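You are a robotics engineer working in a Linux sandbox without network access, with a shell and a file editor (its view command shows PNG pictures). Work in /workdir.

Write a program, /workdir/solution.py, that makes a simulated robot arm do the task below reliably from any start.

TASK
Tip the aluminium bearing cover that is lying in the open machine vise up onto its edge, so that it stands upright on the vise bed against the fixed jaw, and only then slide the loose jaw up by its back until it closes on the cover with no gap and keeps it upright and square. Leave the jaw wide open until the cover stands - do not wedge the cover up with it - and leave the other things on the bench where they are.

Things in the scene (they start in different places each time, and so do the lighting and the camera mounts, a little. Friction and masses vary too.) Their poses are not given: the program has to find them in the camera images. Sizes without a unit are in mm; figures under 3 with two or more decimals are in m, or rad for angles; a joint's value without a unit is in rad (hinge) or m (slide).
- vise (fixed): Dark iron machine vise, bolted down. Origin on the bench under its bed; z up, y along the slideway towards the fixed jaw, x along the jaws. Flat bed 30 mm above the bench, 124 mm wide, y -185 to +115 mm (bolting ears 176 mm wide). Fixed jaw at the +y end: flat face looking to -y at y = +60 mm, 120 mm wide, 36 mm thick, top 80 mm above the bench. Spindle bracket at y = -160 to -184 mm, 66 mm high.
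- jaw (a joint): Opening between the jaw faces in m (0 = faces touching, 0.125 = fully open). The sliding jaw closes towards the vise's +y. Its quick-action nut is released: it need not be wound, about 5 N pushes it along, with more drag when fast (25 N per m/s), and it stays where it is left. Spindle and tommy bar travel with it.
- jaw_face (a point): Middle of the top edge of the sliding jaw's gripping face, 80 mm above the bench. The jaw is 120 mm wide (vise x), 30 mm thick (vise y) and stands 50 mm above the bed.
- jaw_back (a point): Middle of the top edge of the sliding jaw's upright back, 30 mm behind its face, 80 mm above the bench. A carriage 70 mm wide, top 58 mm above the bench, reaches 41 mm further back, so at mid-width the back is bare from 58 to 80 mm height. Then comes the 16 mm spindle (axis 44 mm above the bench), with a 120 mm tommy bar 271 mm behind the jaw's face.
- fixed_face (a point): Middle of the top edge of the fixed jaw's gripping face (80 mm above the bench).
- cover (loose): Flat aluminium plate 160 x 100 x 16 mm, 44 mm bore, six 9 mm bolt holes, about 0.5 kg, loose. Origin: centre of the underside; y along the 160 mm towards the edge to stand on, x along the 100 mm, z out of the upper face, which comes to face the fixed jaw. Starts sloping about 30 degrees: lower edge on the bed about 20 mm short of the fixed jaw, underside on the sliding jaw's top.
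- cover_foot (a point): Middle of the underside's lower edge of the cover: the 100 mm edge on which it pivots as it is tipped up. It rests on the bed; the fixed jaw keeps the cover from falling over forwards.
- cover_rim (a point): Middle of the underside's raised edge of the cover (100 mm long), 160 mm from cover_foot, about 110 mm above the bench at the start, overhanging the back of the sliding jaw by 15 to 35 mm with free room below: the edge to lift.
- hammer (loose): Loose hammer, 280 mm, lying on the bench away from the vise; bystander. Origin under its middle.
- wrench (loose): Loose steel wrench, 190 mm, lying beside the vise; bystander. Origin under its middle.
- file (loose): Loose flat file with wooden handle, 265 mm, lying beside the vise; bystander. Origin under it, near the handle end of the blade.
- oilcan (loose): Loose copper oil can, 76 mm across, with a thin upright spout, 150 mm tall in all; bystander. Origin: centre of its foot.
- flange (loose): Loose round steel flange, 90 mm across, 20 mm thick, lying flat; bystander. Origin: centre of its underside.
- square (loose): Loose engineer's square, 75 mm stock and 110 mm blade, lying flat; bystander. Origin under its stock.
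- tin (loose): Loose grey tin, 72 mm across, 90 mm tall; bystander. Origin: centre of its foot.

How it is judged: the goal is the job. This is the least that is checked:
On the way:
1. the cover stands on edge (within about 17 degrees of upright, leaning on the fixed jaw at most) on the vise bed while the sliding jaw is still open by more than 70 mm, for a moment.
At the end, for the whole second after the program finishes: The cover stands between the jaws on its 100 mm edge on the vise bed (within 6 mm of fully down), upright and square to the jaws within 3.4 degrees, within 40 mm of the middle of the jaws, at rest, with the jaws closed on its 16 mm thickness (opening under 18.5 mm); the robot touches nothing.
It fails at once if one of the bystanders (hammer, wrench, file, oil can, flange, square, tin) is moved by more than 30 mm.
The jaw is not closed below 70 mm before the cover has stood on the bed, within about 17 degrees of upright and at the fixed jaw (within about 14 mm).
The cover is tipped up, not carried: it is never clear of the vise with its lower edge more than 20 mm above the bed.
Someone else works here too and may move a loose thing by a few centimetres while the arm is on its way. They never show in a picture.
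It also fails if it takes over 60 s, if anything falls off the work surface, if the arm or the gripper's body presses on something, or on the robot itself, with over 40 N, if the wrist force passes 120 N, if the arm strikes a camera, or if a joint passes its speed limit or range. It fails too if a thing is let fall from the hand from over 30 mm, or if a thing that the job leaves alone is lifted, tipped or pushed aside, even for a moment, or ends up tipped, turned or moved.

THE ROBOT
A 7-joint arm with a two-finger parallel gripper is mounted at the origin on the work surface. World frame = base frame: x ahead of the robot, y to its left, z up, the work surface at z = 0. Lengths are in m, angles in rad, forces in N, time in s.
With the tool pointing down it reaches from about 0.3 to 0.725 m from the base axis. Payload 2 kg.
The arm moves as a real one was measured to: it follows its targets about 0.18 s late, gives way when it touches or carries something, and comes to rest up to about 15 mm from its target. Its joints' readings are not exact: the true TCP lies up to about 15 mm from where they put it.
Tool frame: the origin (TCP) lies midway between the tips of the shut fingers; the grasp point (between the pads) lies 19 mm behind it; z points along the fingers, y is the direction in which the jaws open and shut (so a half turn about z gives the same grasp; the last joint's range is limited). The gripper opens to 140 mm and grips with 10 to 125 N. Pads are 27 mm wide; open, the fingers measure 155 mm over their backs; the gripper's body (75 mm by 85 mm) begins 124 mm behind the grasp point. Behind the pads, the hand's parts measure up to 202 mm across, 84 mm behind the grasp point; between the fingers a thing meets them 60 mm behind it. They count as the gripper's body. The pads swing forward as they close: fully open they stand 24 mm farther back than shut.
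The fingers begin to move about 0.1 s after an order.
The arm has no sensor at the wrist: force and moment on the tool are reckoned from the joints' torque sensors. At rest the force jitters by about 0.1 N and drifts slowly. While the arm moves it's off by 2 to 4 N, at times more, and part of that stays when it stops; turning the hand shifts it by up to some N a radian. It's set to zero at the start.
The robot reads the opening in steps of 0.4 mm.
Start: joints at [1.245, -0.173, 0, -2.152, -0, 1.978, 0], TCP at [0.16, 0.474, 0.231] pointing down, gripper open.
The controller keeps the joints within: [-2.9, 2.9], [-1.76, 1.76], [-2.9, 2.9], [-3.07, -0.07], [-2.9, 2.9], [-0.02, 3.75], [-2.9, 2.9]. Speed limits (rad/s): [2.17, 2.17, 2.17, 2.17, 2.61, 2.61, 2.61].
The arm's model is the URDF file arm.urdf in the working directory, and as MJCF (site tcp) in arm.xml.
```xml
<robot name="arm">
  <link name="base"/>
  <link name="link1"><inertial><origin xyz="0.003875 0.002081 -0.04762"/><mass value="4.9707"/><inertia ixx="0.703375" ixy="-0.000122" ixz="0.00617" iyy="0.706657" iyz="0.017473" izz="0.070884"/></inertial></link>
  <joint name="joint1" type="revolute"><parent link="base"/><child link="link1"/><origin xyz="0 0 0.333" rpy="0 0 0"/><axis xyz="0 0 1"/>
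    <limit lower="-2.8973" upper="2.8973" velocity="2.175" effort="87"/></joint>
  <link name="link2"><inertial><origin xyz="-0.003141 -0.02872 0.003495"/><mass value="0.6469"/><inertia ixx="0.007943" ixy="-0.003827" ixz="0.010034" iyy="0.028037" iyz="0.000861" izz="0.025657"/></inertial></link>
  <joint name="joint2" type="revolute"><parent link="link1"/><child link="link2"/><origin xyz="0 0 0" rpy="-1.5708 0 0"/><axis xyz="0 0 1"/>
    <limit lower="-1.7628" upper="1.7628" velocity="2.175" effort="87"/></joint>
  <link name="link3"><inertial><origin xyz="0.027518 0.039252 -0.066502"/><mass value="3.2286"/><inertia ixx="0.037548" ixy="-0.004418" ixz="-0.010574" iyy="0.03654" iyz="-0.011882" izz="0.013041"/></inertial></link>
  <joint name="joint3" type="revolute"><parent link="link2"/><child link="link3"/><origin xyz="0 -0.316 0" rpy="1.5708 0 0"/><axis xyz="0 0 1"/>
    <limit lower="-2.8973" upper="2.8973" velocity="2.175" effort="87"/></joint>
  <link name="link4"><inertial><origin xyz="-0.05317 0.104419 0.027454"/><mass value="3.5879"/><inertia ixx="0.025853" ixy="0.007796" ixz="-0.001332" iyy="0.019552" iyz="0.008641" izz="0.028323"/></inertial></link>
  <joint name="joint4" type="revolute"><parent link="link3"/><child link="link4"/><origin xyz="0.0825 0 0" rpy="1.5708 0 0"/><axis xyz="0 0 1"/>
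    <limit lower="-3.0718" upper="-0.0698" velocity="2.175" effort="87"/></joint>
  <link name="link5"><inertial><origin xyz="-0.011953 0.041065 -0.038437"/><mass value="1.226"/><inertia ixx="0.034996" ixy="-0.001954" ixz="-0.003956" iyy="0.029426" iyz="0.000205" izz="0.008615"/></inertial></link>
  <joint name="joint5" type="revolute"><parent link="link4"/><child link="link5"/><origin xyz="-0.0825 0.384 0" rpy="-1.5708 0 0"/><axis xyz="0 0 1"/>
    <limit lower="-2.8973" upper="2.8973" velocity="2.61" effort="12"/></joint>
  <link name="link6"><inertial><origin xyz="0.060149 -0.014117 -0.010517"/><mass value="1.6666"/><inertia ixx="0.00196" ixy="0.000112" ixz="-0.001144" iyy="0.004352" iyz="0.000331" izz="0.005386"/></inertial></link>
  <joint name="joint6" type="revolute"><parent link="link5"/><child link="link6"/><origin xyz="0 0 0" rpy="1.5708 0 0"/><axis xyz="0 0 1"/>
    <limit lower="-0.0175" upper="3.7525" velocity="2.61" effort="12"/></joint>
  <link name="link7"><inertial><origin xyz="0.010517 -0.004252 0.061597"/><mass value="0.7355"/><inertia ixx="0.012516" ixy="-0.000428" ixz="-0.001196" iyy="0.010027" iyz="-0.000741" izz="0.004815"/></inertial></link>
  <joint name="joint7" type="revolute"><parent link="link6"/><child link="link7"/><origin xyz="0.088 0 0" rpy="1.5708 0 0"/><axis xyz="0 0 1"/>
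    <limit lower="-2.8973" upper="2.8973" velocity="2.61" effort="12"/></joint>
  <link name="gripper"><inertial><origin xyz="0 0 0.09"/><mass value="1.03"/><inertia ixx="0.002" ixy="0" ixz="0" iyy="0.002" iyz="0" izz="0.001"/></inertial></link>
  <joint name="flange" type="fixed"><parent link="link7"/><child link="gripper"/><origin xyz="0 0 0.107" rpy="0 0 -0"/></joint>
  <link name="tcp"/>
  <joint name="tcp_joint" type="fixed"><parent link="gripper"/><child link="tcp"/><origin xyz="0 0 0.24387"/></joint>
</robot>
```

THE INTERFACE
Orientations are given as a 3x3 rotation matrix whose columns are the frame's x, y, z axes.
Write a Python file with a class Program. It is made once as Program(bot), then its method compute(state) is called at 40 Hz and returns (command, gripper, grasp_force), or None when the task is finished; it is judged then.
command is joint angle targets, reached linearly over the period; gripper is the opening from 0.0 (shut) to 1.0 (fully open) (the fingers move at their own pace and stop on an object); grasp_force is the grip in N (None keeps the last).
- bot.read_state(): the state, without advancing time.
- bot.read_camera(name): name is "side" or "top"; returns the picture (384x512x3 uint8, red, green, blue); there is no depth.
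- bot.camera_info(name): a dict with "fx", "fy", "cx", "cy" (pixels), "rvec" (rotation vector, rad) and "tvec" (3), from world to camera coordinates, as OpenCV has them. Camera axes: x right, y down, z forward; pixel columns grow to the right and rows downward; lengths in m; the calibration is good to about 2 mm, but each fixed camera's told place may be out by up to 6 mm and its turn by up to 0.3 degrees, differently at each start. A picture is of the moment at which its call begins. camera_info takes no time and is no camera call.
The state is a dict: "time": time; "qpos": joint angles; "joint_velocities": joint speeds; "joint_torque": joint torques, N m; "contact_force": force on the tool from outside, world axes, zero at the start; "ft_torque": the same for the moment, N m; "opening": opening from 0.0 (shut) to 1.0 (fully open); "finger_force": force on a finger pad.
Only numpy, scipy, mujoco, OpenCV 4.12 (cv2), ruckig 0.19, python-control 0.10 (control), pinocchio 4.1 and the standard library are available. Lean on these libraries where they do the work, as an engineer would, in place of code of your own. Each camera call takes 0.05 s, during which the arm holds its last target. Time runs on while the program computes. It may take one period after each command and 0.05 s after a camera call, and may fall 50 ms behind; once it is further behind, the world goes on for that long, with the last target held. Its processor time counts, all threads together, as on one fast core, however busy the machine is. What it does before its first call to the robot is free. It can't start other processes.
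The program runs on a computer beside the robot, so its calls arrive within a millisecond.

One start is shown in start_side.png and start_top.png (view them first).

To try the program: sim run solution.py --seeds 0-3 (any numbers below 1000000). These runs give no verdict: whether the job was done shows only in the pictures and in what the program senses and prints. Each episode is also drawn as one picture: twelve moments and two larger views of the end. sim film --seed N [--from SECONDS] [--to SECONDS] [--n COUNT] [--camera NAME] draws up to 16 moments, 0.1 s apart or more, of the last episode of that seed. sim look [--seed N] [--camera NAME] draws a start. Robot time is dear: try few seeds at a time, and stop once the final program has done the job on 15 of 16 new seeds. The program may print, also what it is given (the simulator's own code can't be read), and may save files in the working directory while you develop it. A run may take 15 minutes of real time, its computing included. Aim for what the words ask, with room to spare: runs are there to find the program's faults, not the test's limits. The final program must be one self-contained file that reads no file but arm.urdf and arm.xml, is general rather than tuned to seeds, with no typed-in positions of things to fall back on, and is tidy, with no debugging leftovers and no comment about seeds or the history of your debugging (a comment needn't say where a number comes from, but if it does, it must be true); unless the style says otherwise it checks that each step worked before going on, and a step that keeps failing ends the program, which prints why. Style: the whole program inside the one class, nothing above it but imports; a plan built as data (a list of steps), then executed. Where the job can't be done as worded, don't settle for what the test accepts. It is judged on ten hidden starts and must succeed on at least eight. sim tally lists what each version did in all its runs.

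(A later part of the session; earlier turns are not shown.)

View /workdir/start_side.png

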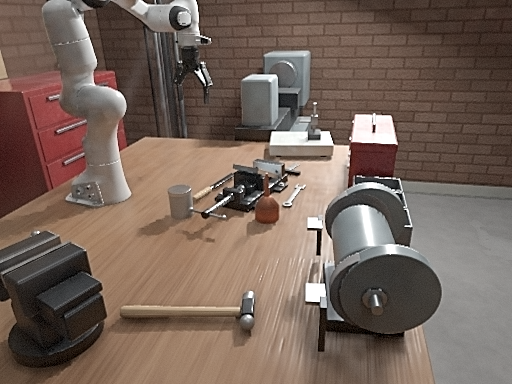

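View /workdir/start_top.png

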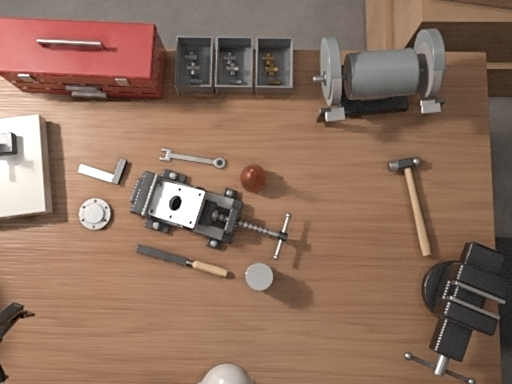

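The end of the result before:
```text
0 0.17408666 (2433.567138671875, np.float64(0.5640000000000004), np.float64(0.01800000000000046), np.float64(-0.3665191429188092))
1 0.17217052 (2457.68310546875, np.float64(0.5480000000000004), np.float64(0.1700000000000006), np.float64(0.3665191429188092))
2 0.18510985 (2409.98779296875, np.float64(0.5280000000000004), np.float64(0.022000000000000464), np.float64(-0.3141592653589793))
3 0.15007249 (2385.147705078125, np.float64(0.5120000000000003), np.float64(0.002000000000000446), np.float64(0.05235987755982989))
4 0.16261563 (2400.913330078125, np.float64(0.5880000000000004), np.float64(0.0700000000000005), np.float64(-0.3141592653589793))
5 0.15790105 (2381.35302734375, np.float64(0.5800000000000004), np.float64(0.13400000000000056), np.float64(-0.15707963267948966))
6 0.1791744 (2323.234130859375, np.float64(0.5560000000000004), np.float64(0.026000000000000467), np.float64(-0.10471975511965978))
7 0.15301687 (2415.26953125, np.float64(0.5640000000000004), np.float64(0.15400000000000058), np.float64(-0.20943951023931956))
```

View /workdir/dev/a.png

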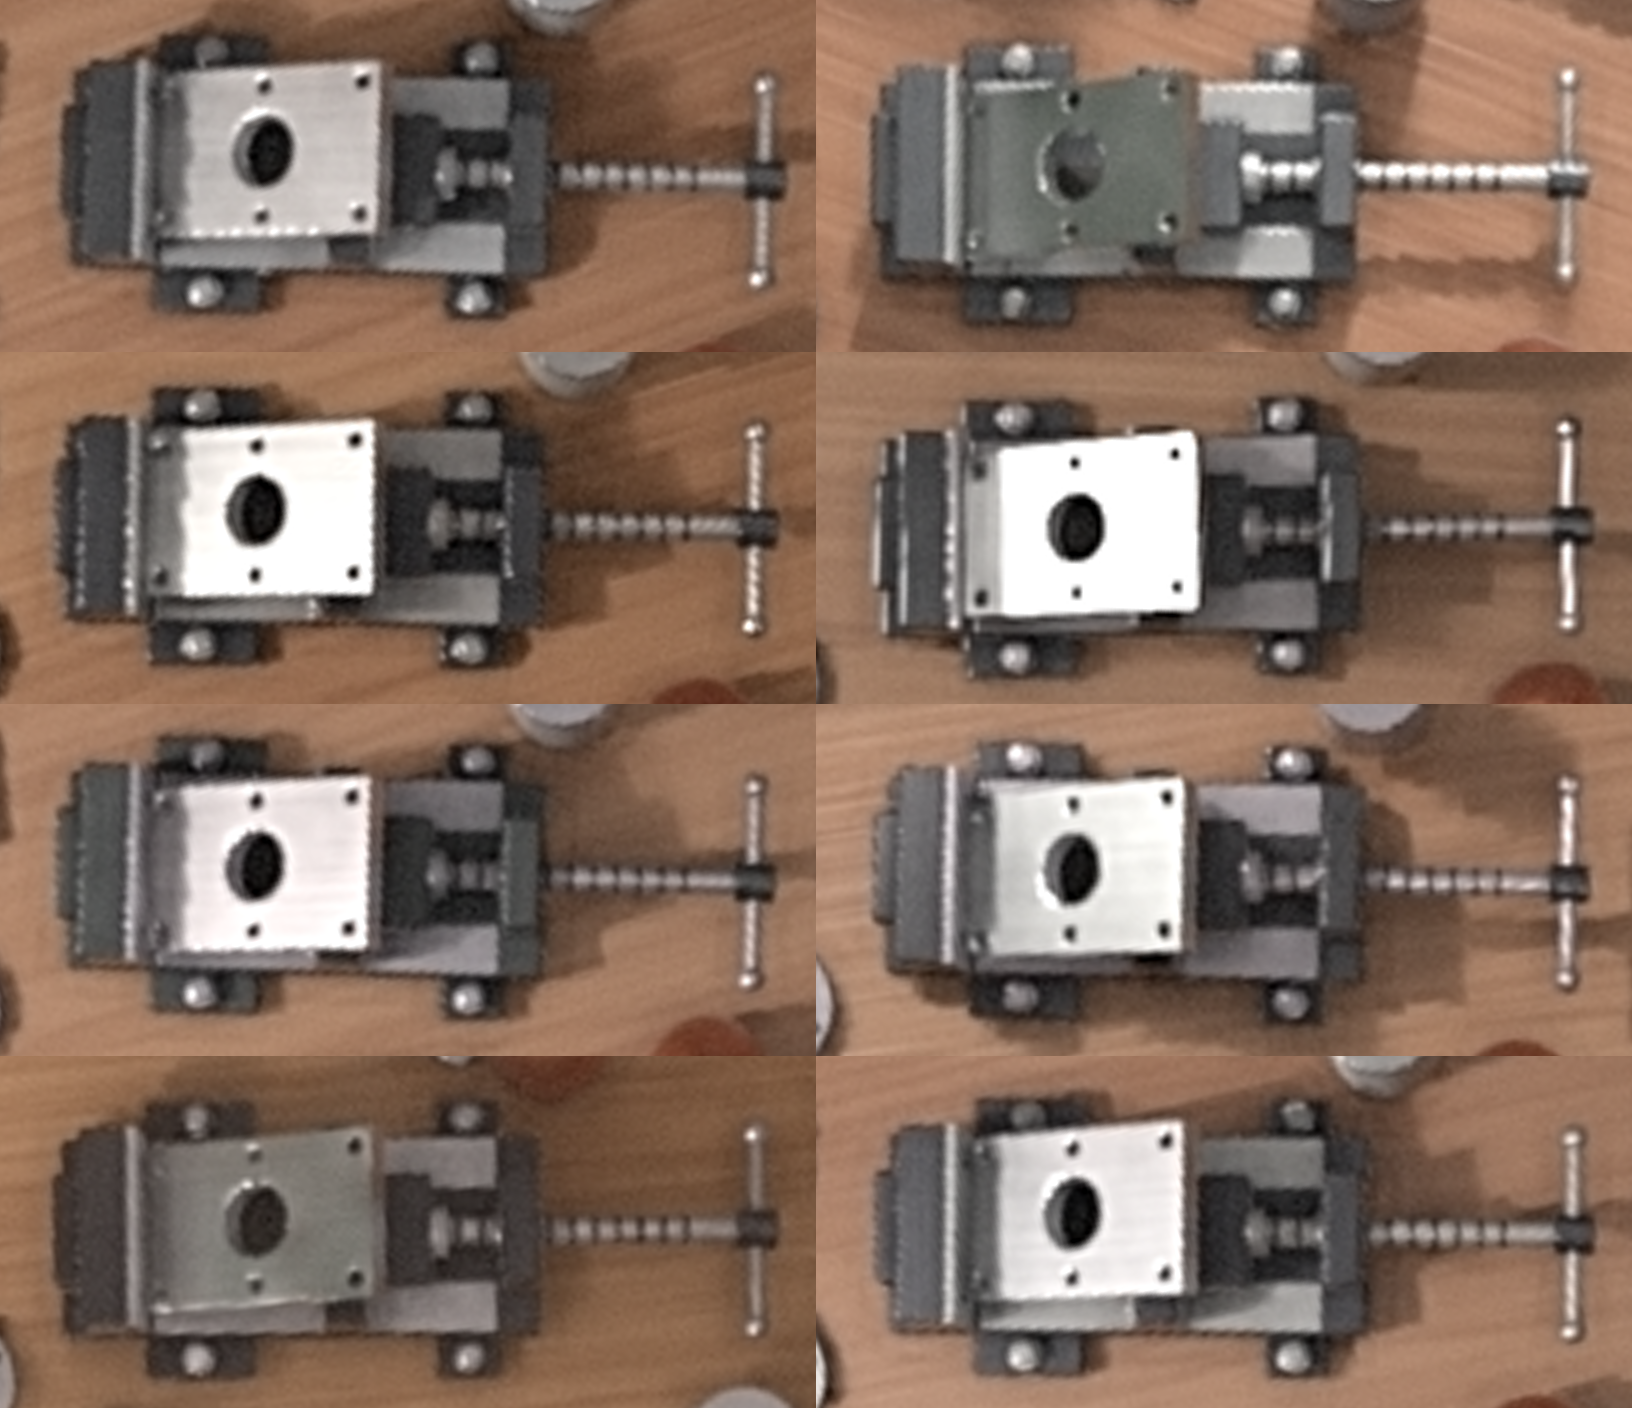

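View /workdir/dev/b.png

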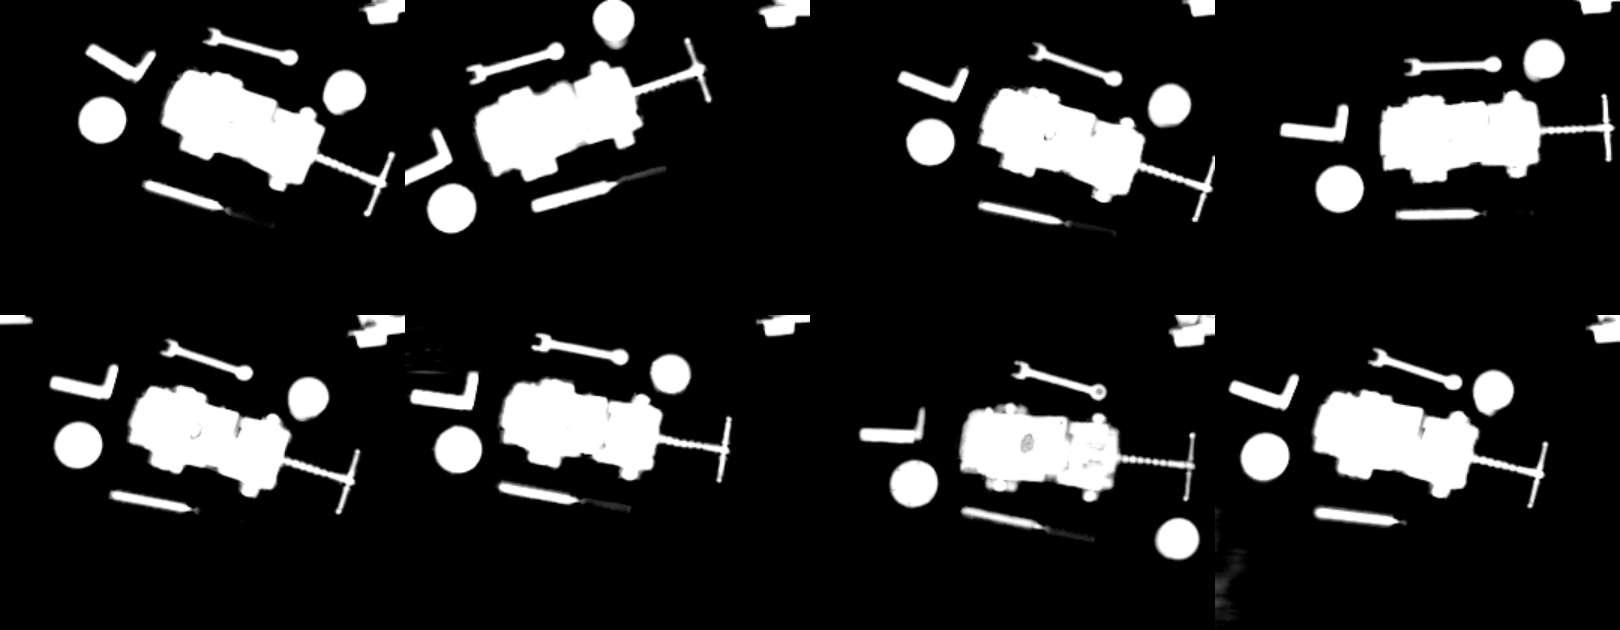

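```bash
cd /workdir; cat > dev/vis.py <<'E'
import itertools
import cv2
import numpy as np
from scipy.optimize import minimize
from scipy.spatial.transform import Rotation


class Program:
    BED_Z = 0.030
    JAW_TOP_Z = 0.080
    JAW_HALF_WIDTH = 0.060
    JAW_THICKNESS = 0.030
    FIXED_FACE_Y = 0.060
    FIXED_BACK_Y = 0.096
    BAR_BEHIND_FACE = 0.271
    SPINDLE_Z = 0.044
    COVER = np.array([0.100, 0.160, 0.016])
    BORE_RADIUS = 0.022
    HOLE_X, HOLE_Y = 0.039, 0.068
    # (half width, y from, y to, z from, z to)
    VISE_BOXES = [(0.062, -0.185, 0.103, 0.0, 0.030),
                  (0.040, 0.096, 0.115, 0.0, 0.050),
                  (0.060, 0.060, 0.096, 0.030, 0.080),
                  (0.088, -0.012, 0.058, 0.0, 0.014),
                  (0.088, -0.162, -0.122, 0.0, 0.014),
                  (0.035, -0.184, -0.160, 0.030, 0.066),
                  (0.007, -0.210, -0.184, 0.043, 0.045)]

    @staticmethod
    def _turn(axis, angle):
        return Rotation.from_euler(axis, angle).as_matrix()

    @staticmethod
    def _project(camera, points):
        c = points @ cv2.Rodrigues(camera["rvec"])[0].T + camera["tvec"]
        return c[..., :2] / c[..., 2:] * (camera["fx"], camera["fy"]) + (camera["cx"], camera["cy"])

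    @staticmethod
    def _sample(image, pixels):
        """Bilinear samples of an image at an (n, m, 2) array of pixels."""
        return cv2.remap(image, pixels.astype(np.float32), None, cv2.INTER_LINEAR)

    @staticmethod
    def _metal_map(picture):
        """1 where the picture is grey, 0 where it has the bench's brown, lit or shaded."""
        rgb = cv2.GaussianBlur(picture.astype(np.float32), (0, 0), 0.6)
        warmth = (rgb[..., 0] - rgb[..., 2]) / (rgb.sum(axis=2) + 15)
        return np.clip((0.85 - warmth / np.median(warmth)) / 0.65, 0, 1)

    def _search_vise(self, metal, camera):
        cell = 0.005
        xs, ys = np.arange(0.15, 0.9, cell), np.arange(-0.6, 0.6, cell)
        grid = np.stack(np.broadcast_arrays(xs, ys[:, None], self.SPINDLE_Z), axis=-1)
        plan = self._sample(metal, self._project(camera, grid))
        u, v = np.meshgrid(*2 * [np.arange(-62, 63) * cell])
        found = []
        for yaw in np.radians(np.arange(-180, 180, 4)):
            x = np.abs(u * np.cos(yaw) + v * np.sin(yaw))
            y = v * np.cos(yaw) - u * np.sin(yaw)
            body, spindle = (y > -0.185) & (y < 0.105), (y > -0.3) & (y < -0.195)
            template = (body * (1.0 * (x < 0.062) - 1.5 * ((x > 0.07) & (x < 0.11)))
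                        + spindle * (4.0 * (x < 0.008) - 2.0 * ((x > 0.015) & (x < 0.04))))
            response = cv2.filter2D(plan, -1, template.astype(np.float32), borderType=cv2.BORDER_CONSTANT)
            _, score, _, (column, row) = cv2.minMaxLoc(response)
            found.append((score, xs[column], ys[row], yaw))
        return np.array(max(found)[1:])

    def _find_opening(self, metal, camera, vise):
        openings = np.arange(0.0, 0.135, 0.0005)
        xs = np.r_[np.linspace(-0.055, -0.018, 12), np.linspace(0.018, 0.055, 12)]
        def bar(shift):
            ys = self.FIXED_FACE_Y - self.BAR_BEHIND_FACE - openings + shift
            points = np.stack(np.broadcast_arrays(xs, ys[:, None], self.SPINDLE_Z), axis=-1)
            return self._sample(metal, self._project(camera, self._placed(vise, points))).mean(axis=1)
        contrast = (bar(-0.002) + bar(0.0) + bar(0.002)) / 3 - np.maximum(bar(-0.011), bar(0.011))
        return openings[contrast.argmax()], contrast.max()

    def _placed(self, vise, points):
        return points @ self._turn("z", vise[2]).T + (vise[0], vise[1], 0.0)

    def _fit_vise(self, metal, camera, guess, opening):
        bar_y = self.FIXED_FACE_Y - self.BAR_BEHIND_FACE - opening
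        boxes = self.VISE_BOXES + [(0.007, bar_y, -0.184, 0.043, 0.045)]
        corners = np.array([list(itertools.product((-w, w), (y0, y1), (z0, z1))) for w, y0, y1, z0, z1 in boxes])
        zoom = 4
        pixels = self._project(camera, self._placed(guess, corners)).reshape(-1, 2)
        low = np.maximum(pixels.min(axis=0).astype(int) - 8, 0)
        high = pixels.max(axis=0).astype(int) + 8
        seen = metal[low[1]:high[1], low[0]:high[0]]

        def outline(vise):
            canvas = np.zeros((seen.shape[0] * zoom, seen.shape[1] * zoom), np.uint8)
            for box in (self._project(camera, self._placed(vise, corners)) - low + 0.5) * zoom - 0.5:
                cv2.fillConvexPoly(canvas, cv2.convexHull(np.rint(box * 16).astype(np.int32)), 255, cv2.LINE_AA, 4)
            small = cv2.resize(canvas, seen.shape[::-1], interpolation=cv2.INTER_AREA)
            return cv2.GaussianBlur(small.astype(np.float32) / 255, (0, 0), 0.7)

        simplex = guess + np.vstack([np.zeros(3), np.diag([0.004, 0.004, 0.02])])
        vise = minimize(lambda p: np.square(outline(p) - seen).sum(), guess, method="Nelder-Mead",
                        options=dict(initial_simplex=simplex, xatol=2e-4, fatol=0.2, maxfev=150)).x
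        model = outline(vise) > 0.5
        band = cv2.dilate(model.astype(np.uint8), np.ones((9, 9))) > 0
        self.dbg=(outline(vise),seen)
        return vise, seen[model].mean() - seen[band & ~model].mean()

    def _lying_poses(self, params, opening):
        """Rotations and foot points of covers that lie on the bed and on the loose jaw's edge; params are rows of (foot x, foot y, skew)."""
        x, y, skew = np.atleast_2d(params).T
        lift = self.COVER[0] / 2 * np.abs(np.sin(skew)) * np.sin(np.radians(30))
        slope = np.arctan2(self.JAW_TOP_Z - self.BED_Z - lift, y - self.FIXED_FACE_Y + opening)
        turns = Rotation.from_euler("XZ", np.c_[-slope, skew]).as_matrix()
        return turns, np.c_[x, y, self.BED_Z + lift]

    def _cover_scorer(self, picture, camera, vise):
        width, length, thickness = self.COVER
        image = np.log(cv2.GaussianBlur(picture.astype(np.float32), (0, 0), 0.6) + 25)
        along, across = np.linspace(-length + 0.005, -0.02, 14), np.linspace(-0.045, 0.045, 10)
        ring = np.linspace(0, 2 * np.pi, 16, endpoint=False)
        ring = np.c_[np.cos(ring), np.sin(ring)]
        edges = np.array([(s * width / 2, y, s, 0) for s in (-1, 1) for y in along]
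                         + [(x, -length, 0, -1) for x in across]
                         + [(self.BORE_RADIUS * c, self.BORE_RADIUS * s - length / 2, c, s) for c, s in ring])
        holes = np.array([(sx * self.HOLE_X, sy * self.HOLE_Y - length / 2) for sx in (-1, 1) for sy in (-1, 0, 1)])
        groups = [edges[:, :2] - 0.0025 * edges[:, 2:], edges[:, :2] + 0.0025 * edges[:, 2:],
                  holes, (holes[:, None] + 0.008 * ring[::4]).reshape(-1, 2)]
        points = np.vstack(groups)
        points = np.c_[points, np.full(len(points), thickness)]
        cuts = np.cumsum([len(g) for g in groups[:-1]])

        def score(turns, feet):
            placed = self._placed(vise, points @ turns.transpose(0, 2, 1) + feet[:, None])
            inner, outer, hole, around = np.split(self._sample(image, self._project(camera, placed)), cuts, axis=1)
            edge = np.tanh(np.linalg.norm(inner - outer, axis=2) / 0.7).mean(axis=1)
            dark = around.mean(axis=2).reshape(len(feet), -1, 4).mean(axis=2) - hole.mean(axis=2)
            return 0.6 * edge + 0.4 * np.tanh(dark / 0.4).mean(axis=1)
        return score

    def _find_lying_cover(self, picture, camera, vise, opening):
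        score = self._cover_scorer(picture, camera, vise)
        grid = np.array(list(itertools.product(np.arange(-0.045, 0.046, 0.003), np.arange(0.010, 0.056, 0.003),
                                               np.radians(np.arange(-16, 17, 2)))))
        scores = score(*self._lying_poses(grid, opening))
        fine = np.array(list(itertools.product((-2, -1, 0, 1, 2), repeat=3))) * (0.0008, 0.0008, 0.008)
        grid = (grid[np.argsort(scores)[-8:], None] + fine).reshape(-1, 3)
        scores = score(*self._lying_poses(grid, opening))
        return grid[scores.argmax()], scores.max()
E
cat > dev/tv.py <<'E'
import sys,pickle,time,numpy as np,cv2,itertools,glob
sys.path.insert(0,'dev');from vis import Program
np.set_printoptions(precision=4,suppress=True);cv2.setNumThreads(1)
p=Program();out=[];D=[];R=[]
for k in range(8):
    d=pickle.load(open('data/s%d.pkl'%k,'rb'));im,c=d['top']
    t0=time.time();m=p._metal_map(im);g=p._search_vise(m,c);t1=time.time();o,_=p._find_opening(m,c,g);v,q=p._fit_vise(m,c,g,o);o,oq=p._find_opening(m,c,v);t2=time.time()
    cv,s=p._find_lying_cover(im,c,v,o);t3=time.time()
    T,F=p._lying_poses(cv,o);R.append((im,c,v,o))
    print(k,g,v,round(q,2),o,round(oq,2),cv,round(s,2),np.degrees(np.arcsin(T[0,2,1])).round(1),np.diff([t0,t1,t2,t3]))
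    c0=p._project(c,p._placed(v,np.array([0,-.08,.04]))).astype(int)-[80,50]
    z=5;big=cv2.resize(im[c0[1]:c0[1]+100,c0[0]:c0[0]+160,::-1],None,fx=z,fy=z,interpolation=cv2.INTER_CUBIC)
    def px(P):return ((p._project(c,p._placed(v,np.array(P)))-c0+.5)*z-.5).round().astype(np.int32)
    cv2.polylines(big,[px(np.array([(-.05,0,.016),(.05,0,.016),(.05,-.16,.016),(-.05,-.16,.016)])@T[0].T+F[0])],True,(0,0,255))
    for sx in(-1,1):
        for sy in(-1,0,1):cv2.circle(big,tuple(px(np.array([sx*p.HOLE_X,sy*p.HOLE_Y-.08,.016])@T[0].T+F[0]).tolist()),8,(0,255,0))
    cv2.polylines(big,[px([(-.06,.06,.08),(.06,.06,.08),(.06,.096,.08),(-.06,.096,.08)]),px([(-.062,.06,.03),(.062,.06,.03),(.062,-.185,.03),(-.062,-.185,.03)]),px([(-.06,.06-o-.271,.044),(.06,.06-o-.271,.044)])],True,(255,255,0))
    out.append(big);a,b=p.dbg;D.append(cv2.resize(np.uint8(127+127*(a-b)),(540,360),interpolation=cv2.INTER_NEAREST))
cv2.imwrite('dev/a.png',np.vstack([np.hstack(out[j:j+2]) for j in(0,2,4,6)]))
cv2.imwrite('dev/b.png',np.vstack([np.hstack(D[j:j+2]) for j in(0,2,4,6)]))
for hx in(.037,.038,.039,.040):
  print(hx,[round(float(np.mean([p._find_lying_cover(*r)[1] for r in R])),3) for p.HOLE_X in[hx] for p.HOLE_Y in(.064,.066,.068,.070)])
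E
python dev/tv.py
```

View /workdir/dev/a.png

View /workdir/dev/b.png

```text
0 [ 0.57    0.01   -0.4189] [ 0.567   0.0091 -0.3971] 0.85 0.1075 0.79 [0.003  0.0504 0.    ] 0.79 -27.1 [0.2835 0.0221 0.2046]
1 [0.55   0.17   0.3491] [0.5501 0.1692 0.354 ] 0.84 0.105 0.66 [-0.0068  0.0482  0.016 ] 0.45 -28.0 [0.2832 0.0255 0.1633]
2 [ 0.535   0.02   -0.3491] [ 0.533   0.0182 -0.336 ] 0.85 0.107 0.77 [0.    0.049 0.   ] 0.9 -27.5 [0.2825 0.0298 0.1678]
3 [0.505  0.005  0.0698] [0.51   0.0003 0.0589] 0.85 0.105 0.9 [-0.0038  0.049   0.016 ] 0.85 -27.8 [0.286  0.0193 0.1185]
4 [ 0.595   0.07   -0.3491] [ 0.5938  0.0656 -0.3435] 0.85 0.106 0.72 [-0.0044  0.0476  0.008 ] 0.85 -28.0 [0.2802 0.0239 0.1205]
5 [ 0.59    0.135  -0.2094] [ 0.5843  0.1299 -0.1851] 0.85 0.1045 0.83 [-0.0038  0.0468 -0.008 ] 0.81 -28.6 [0.2782 0.0222 0.1173]
6 [ 0.55    0.03   -0.0698] [ 0.5564  0.0248 -0.1051] 0.78 0.108 0.57 [-0.0014  0.0506  0.    ] 0.6 -26.9 [0.2817 0.0256 0.1181]
7 [ 0.56    0.15   -0.2094] [ 0.5648  0.1477 -0.2232] 0.84 0.105 0.72 [0.0022 0.0476 0.008 ] 0.82 -28.3 [0.2788 0.0251 0.1202]
0.037 [0.632, 0.697, 0.723, 0.713]
0.038 [0.654, 0.723, 0.748, 0.74]
0.039 [0.659, 0.732, 0.758, 0.75]
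0.04 [0.649, 0.723, 0.751, 0.746]
```

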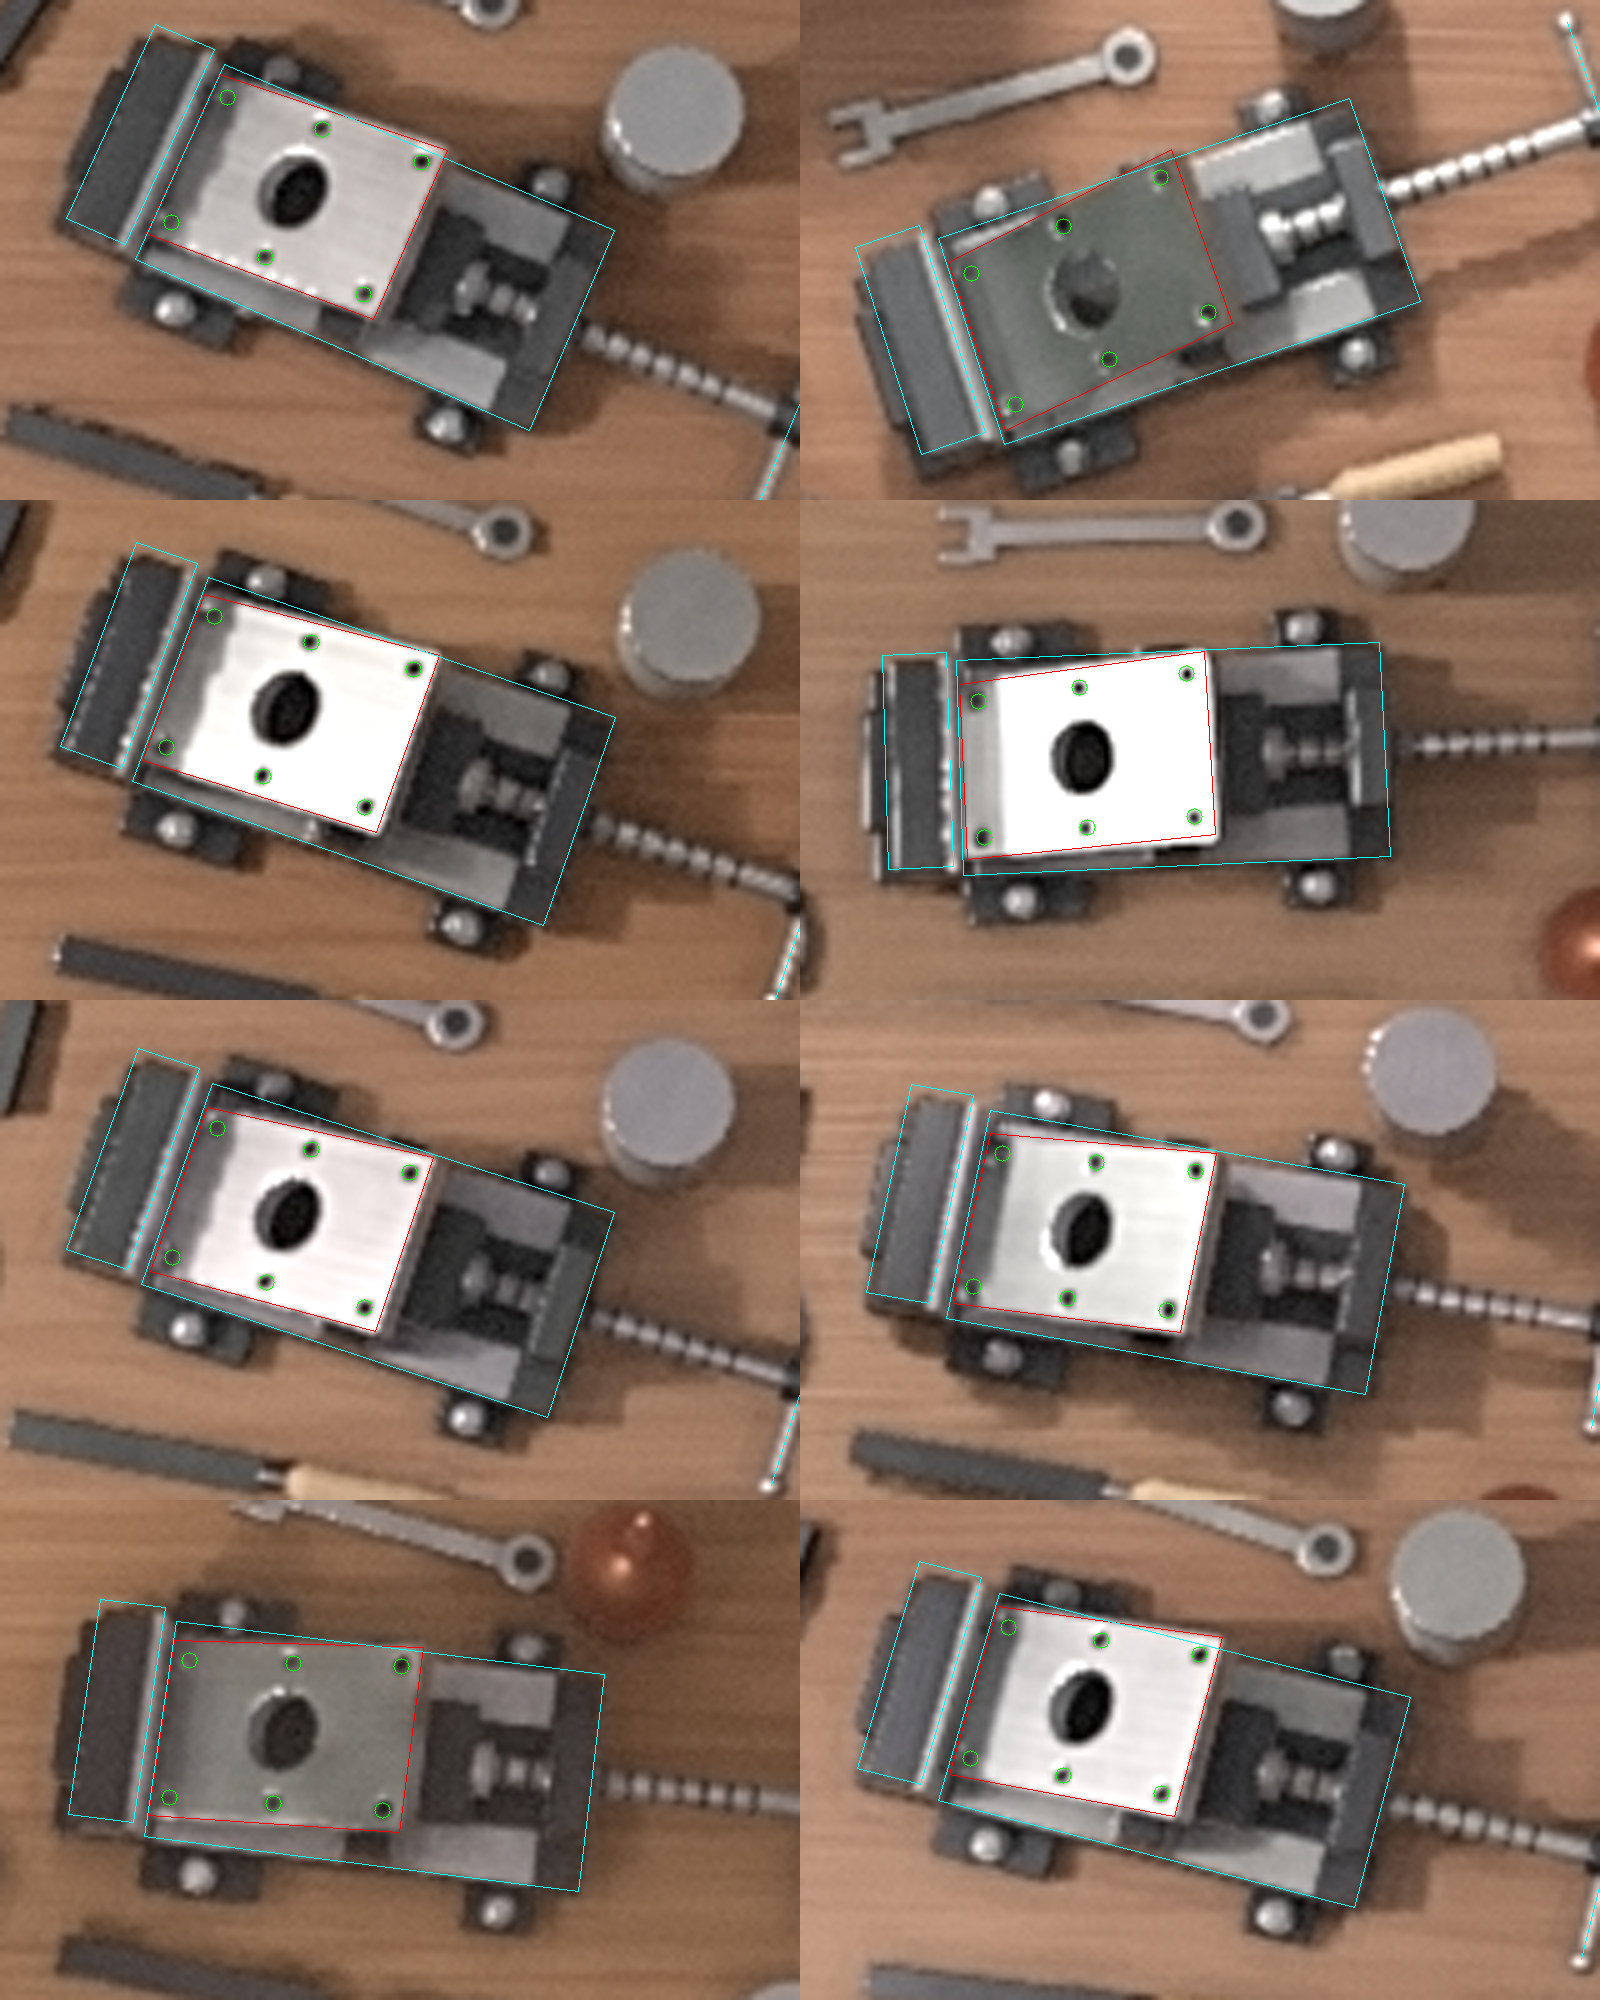

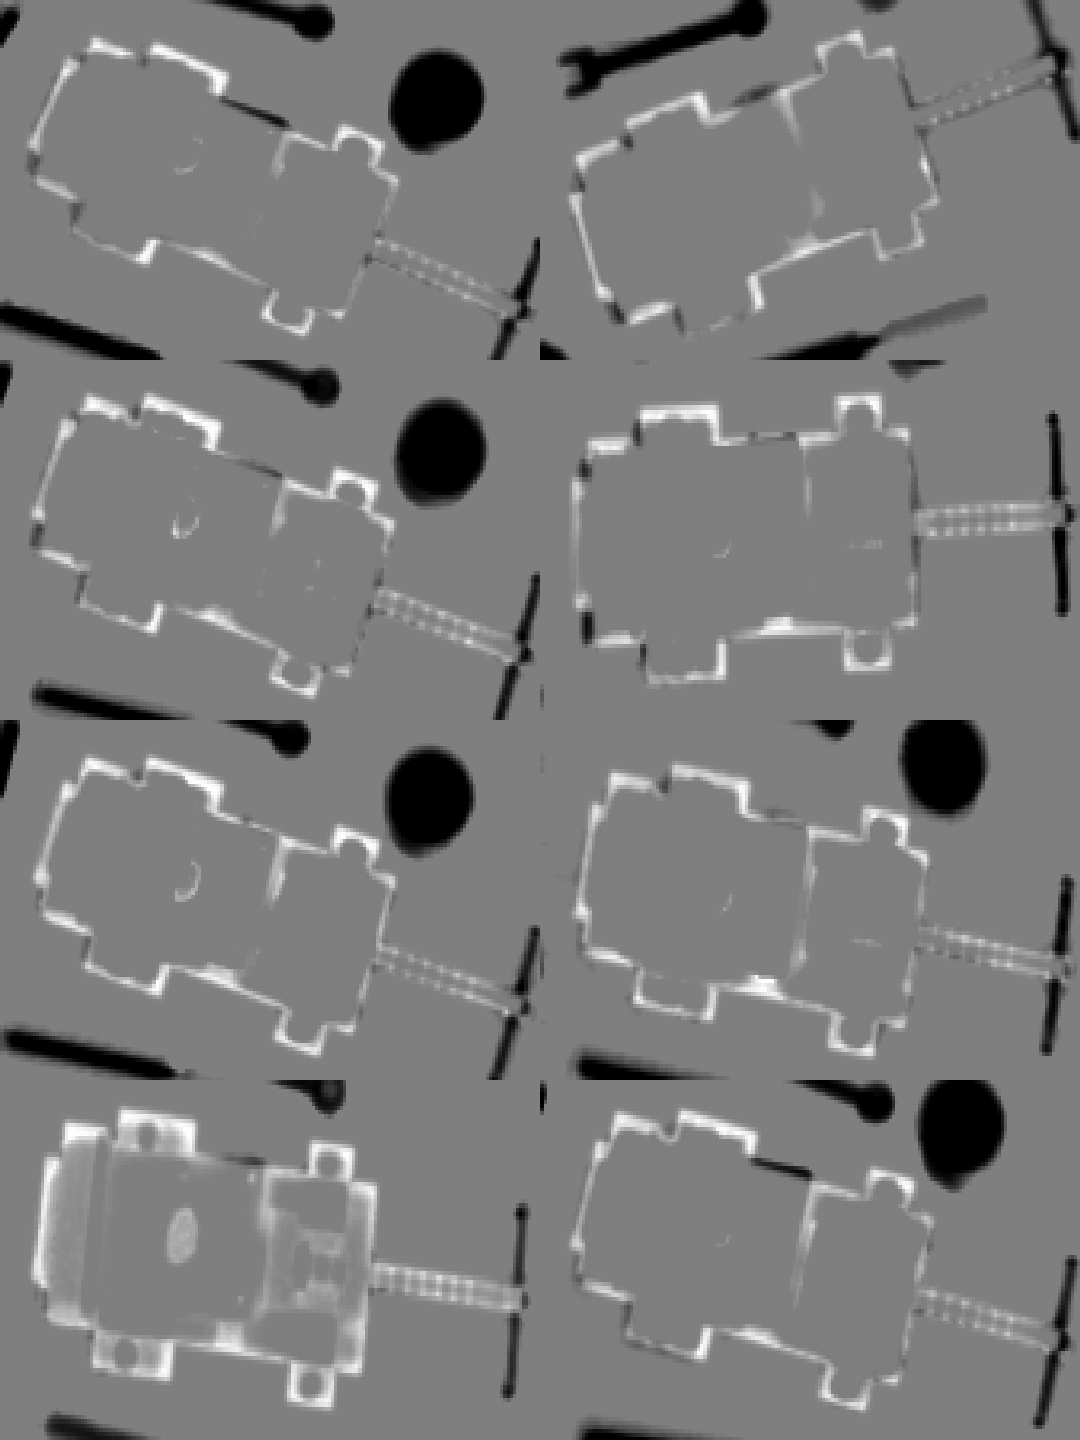

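```bash
cd /workdir; cat > dev/exp1.py <<'E'
import sys,pickle,time
sys.path.insert(0,'/workdir/dev')
import numpy as np, mujoco
from scipy.spatial.transform import Rotation
import vis
class Program(vis.Program):
    DT=0.025
    def __init__(self,bot):
        self.bot=bot
        self.model=mujoco.MjModel.from_xml_path('arm.xml');self.data=mujoco.MjData(self.model)
        self.state=bot.read_state();self.q=self.state['qpos'].copy();self.grip=0.;self.log=[];self.tag='';self.run=self.main()
    def fk(self,q):
        self.data.qpos[:]=q;mujoco.mj_kinematics(self.model,self.data)
        return self.data.site_xpos[0].copy(),self.data.site_xmat[0].reshape(3,3).copy()
    def ik(self,p,R,q):
        q=q.copy();J=np.zeros((6,7))
        for _ in range(3):
            a,B=self.fk(q);mujoco.mj_comPos(self.model,self.data);mujoco.mj_jacSite(self.model,self.data,J[:3],J[3:],0)
            e=np.r_[p-a,Rotation.from_matrix(R@B.T).as_rotvec()]
            q+=J.T@np.linalg.solve(J@J.T+1e-5*np.eye(6),e)
        return q
    def pose(self,p,tilt):
        s,c=np.sin(tilt),np.cos(tilt)
        return self._placed(self.vise,np.array(p)),self._turn('z',self.vise[2])@np.array([[0,1,0],[c,0,s],[s,0,-c]])
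    def move(self,p,R,T,lin=False,thr=None):
        p0,R0=self.fk(self.q);w=Rotation.from_matrix(R@R0.T).as_rotvec();n=int(T/self.DT);f0=self.state['contact_force'].copy()
        for k in range(1,n+1):
            s=k/n
            if not lin:s=s**3*(10-15*s+6*s*s)
            self.q=self.ik(p0+s*(p-p0),Rotation.from_rotvec(s*w).as_matrix()@R0,self.q);yield
            if thr and -(self.state['contact_force']-f0)@(p-p0)/np.linalg.norm(p-p0)>thr:return
    def wait(self,T):
        for _ in range(int(T/self.DT)):yield
    def main(self):
        im,c=self.bot.read_camera('top'),self.bot.camera_info('top')
        m=self._metal_map(im);g=self._search_vise(m,c);o,_=self._find_opening(m,c,g);self.vise,q=self._fit_vise(m,c,g,o);print(self.vise)
        yield
        yield from self.move(*self.pose((0,.078,.2),0),2.5)
        yield from self.move(*self.pose((0,.078,.12),0),.8);yield from self.wait(1)
        yield from self.move(*self.pose((0,.078,.045),0),2.5,True,12);yield from self.wait(.7)
        yield from self.move(*self.pose((0,.078,.12),0),.7)
        yield from self.move(*self.pose((-.11,.078,.12),0),.9)
        yield from self.move(*self.pose((-.11,.078,.062),0),.7);yield from self.wait(1)
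        yield from self.move(*self.pose((-.03,.078,.062),0),2.7,True,12);yield from self.wait(.7)
        yield from self.move(*self.pose((-.11,.078,.062),0),.7)
        yield from self.move(*self.pose((-.11,.15,.07),0),.7)
        yield from self.move(*self.pose((0,.15,.07),0),.9);yield from self.wait(1)
        yield from self.move(*self.pose((0,.07,.07),0),2.7,True,12);yield from self.wait(.7)
        yield from self.move(*self.pose((0,.14,.07),0),.7)
        yield from self.move(*self.pose((0,.14,.2),0),.9)
        self.grip=1
        yield from self.move(*self.pose((0,-.11,.18),.52),2);yield from self.wait(1)
        self.pics=[self.bot.read_camera('top'),self.bot.read_camera('side')]
        yield from self.move(*self.pose((0,.05,.2),-.55),3);yield from self.wait(1)
    def compute(self,st):
        self.state=st
        try:next(self.run)
        except StopIteration:
            pickle.dump((self.log,self.vise,self.pics),open('/workdir/data/exp1.pkl','wb'));return None
        self.log.append((st,self.q.copy(),self.fk(self.q),self.fk(st['qpos'])))
        return self.q,self.grip,40
E
sim run dev/exp1.py --seeds 0
cat > dev/p1.py <<'E'
import pickle,numpy as np,matplotlib.pyplot as P,cv2
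from scipy.spatial.transform import Rotation as Ro
L,v,pics=pickle.load(open('data/exp1.pkl','rb'));R=Ro.from_euler('z',v[2]).as_matrix();o=[v[0],v[1],0]
t=np.array([l[0]['time'] for l in L]);ref=(np.array([l[2][0] for l in L])-o)@R*1e3;act=(np.array([l[3][0] for l in L])-o)@R*1e3
f,a=P.subplots(5,figsize=(18,16),sharex=True)
a[0].plot(t,ref,':');a[0].set_prop_cycle(None);a[0].plot(t,act);a[0].set_ylim(-130,210)
a[1].plot(t[7:],act[7:]-ref[:-7]);a[2].plot(t,np.array([l[0]['contact_force'] for l in L])@R)
a[3].plot(t[7:],np.array([l[0]['qpos'] for l in L])[7:]-np.array([l[1] for l in L])[:-7]);a[3].legend('1234567')
a[4].plot(t[7:],[Ro.from_matrix(R.T@b[3][1]@c[2][1].T@R).as_rotvec(degrees=True) for b,c in zip(L[7:],L)])
for x in a:x.grid()
P.tight_layout();P.savefig('dev/a.png',dpi=90);cv2.imwrite('dev/b.png',cv2.resize(np.hstack(pics)[...,::-1],None,fx=1.8,fy=1.8))
E
python dev/p1.py
```

View /workdir/dev/a.png

View /workdir/dev/b.png

```text
seed 0: ran (29.64 s, 0.27 s of it while the program computed)
  peaks (forces smoothed over 0.04 s; joint_speed as a share of its limit): {'wrist_N': 16.12, 'joint_speed': 0.33}
  printed:
    [ 0.56704115  0.00905536 -0.3970526 ]
seed 0 drawn, picture: /workdir/pics/film_9_0.png
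1 run
```

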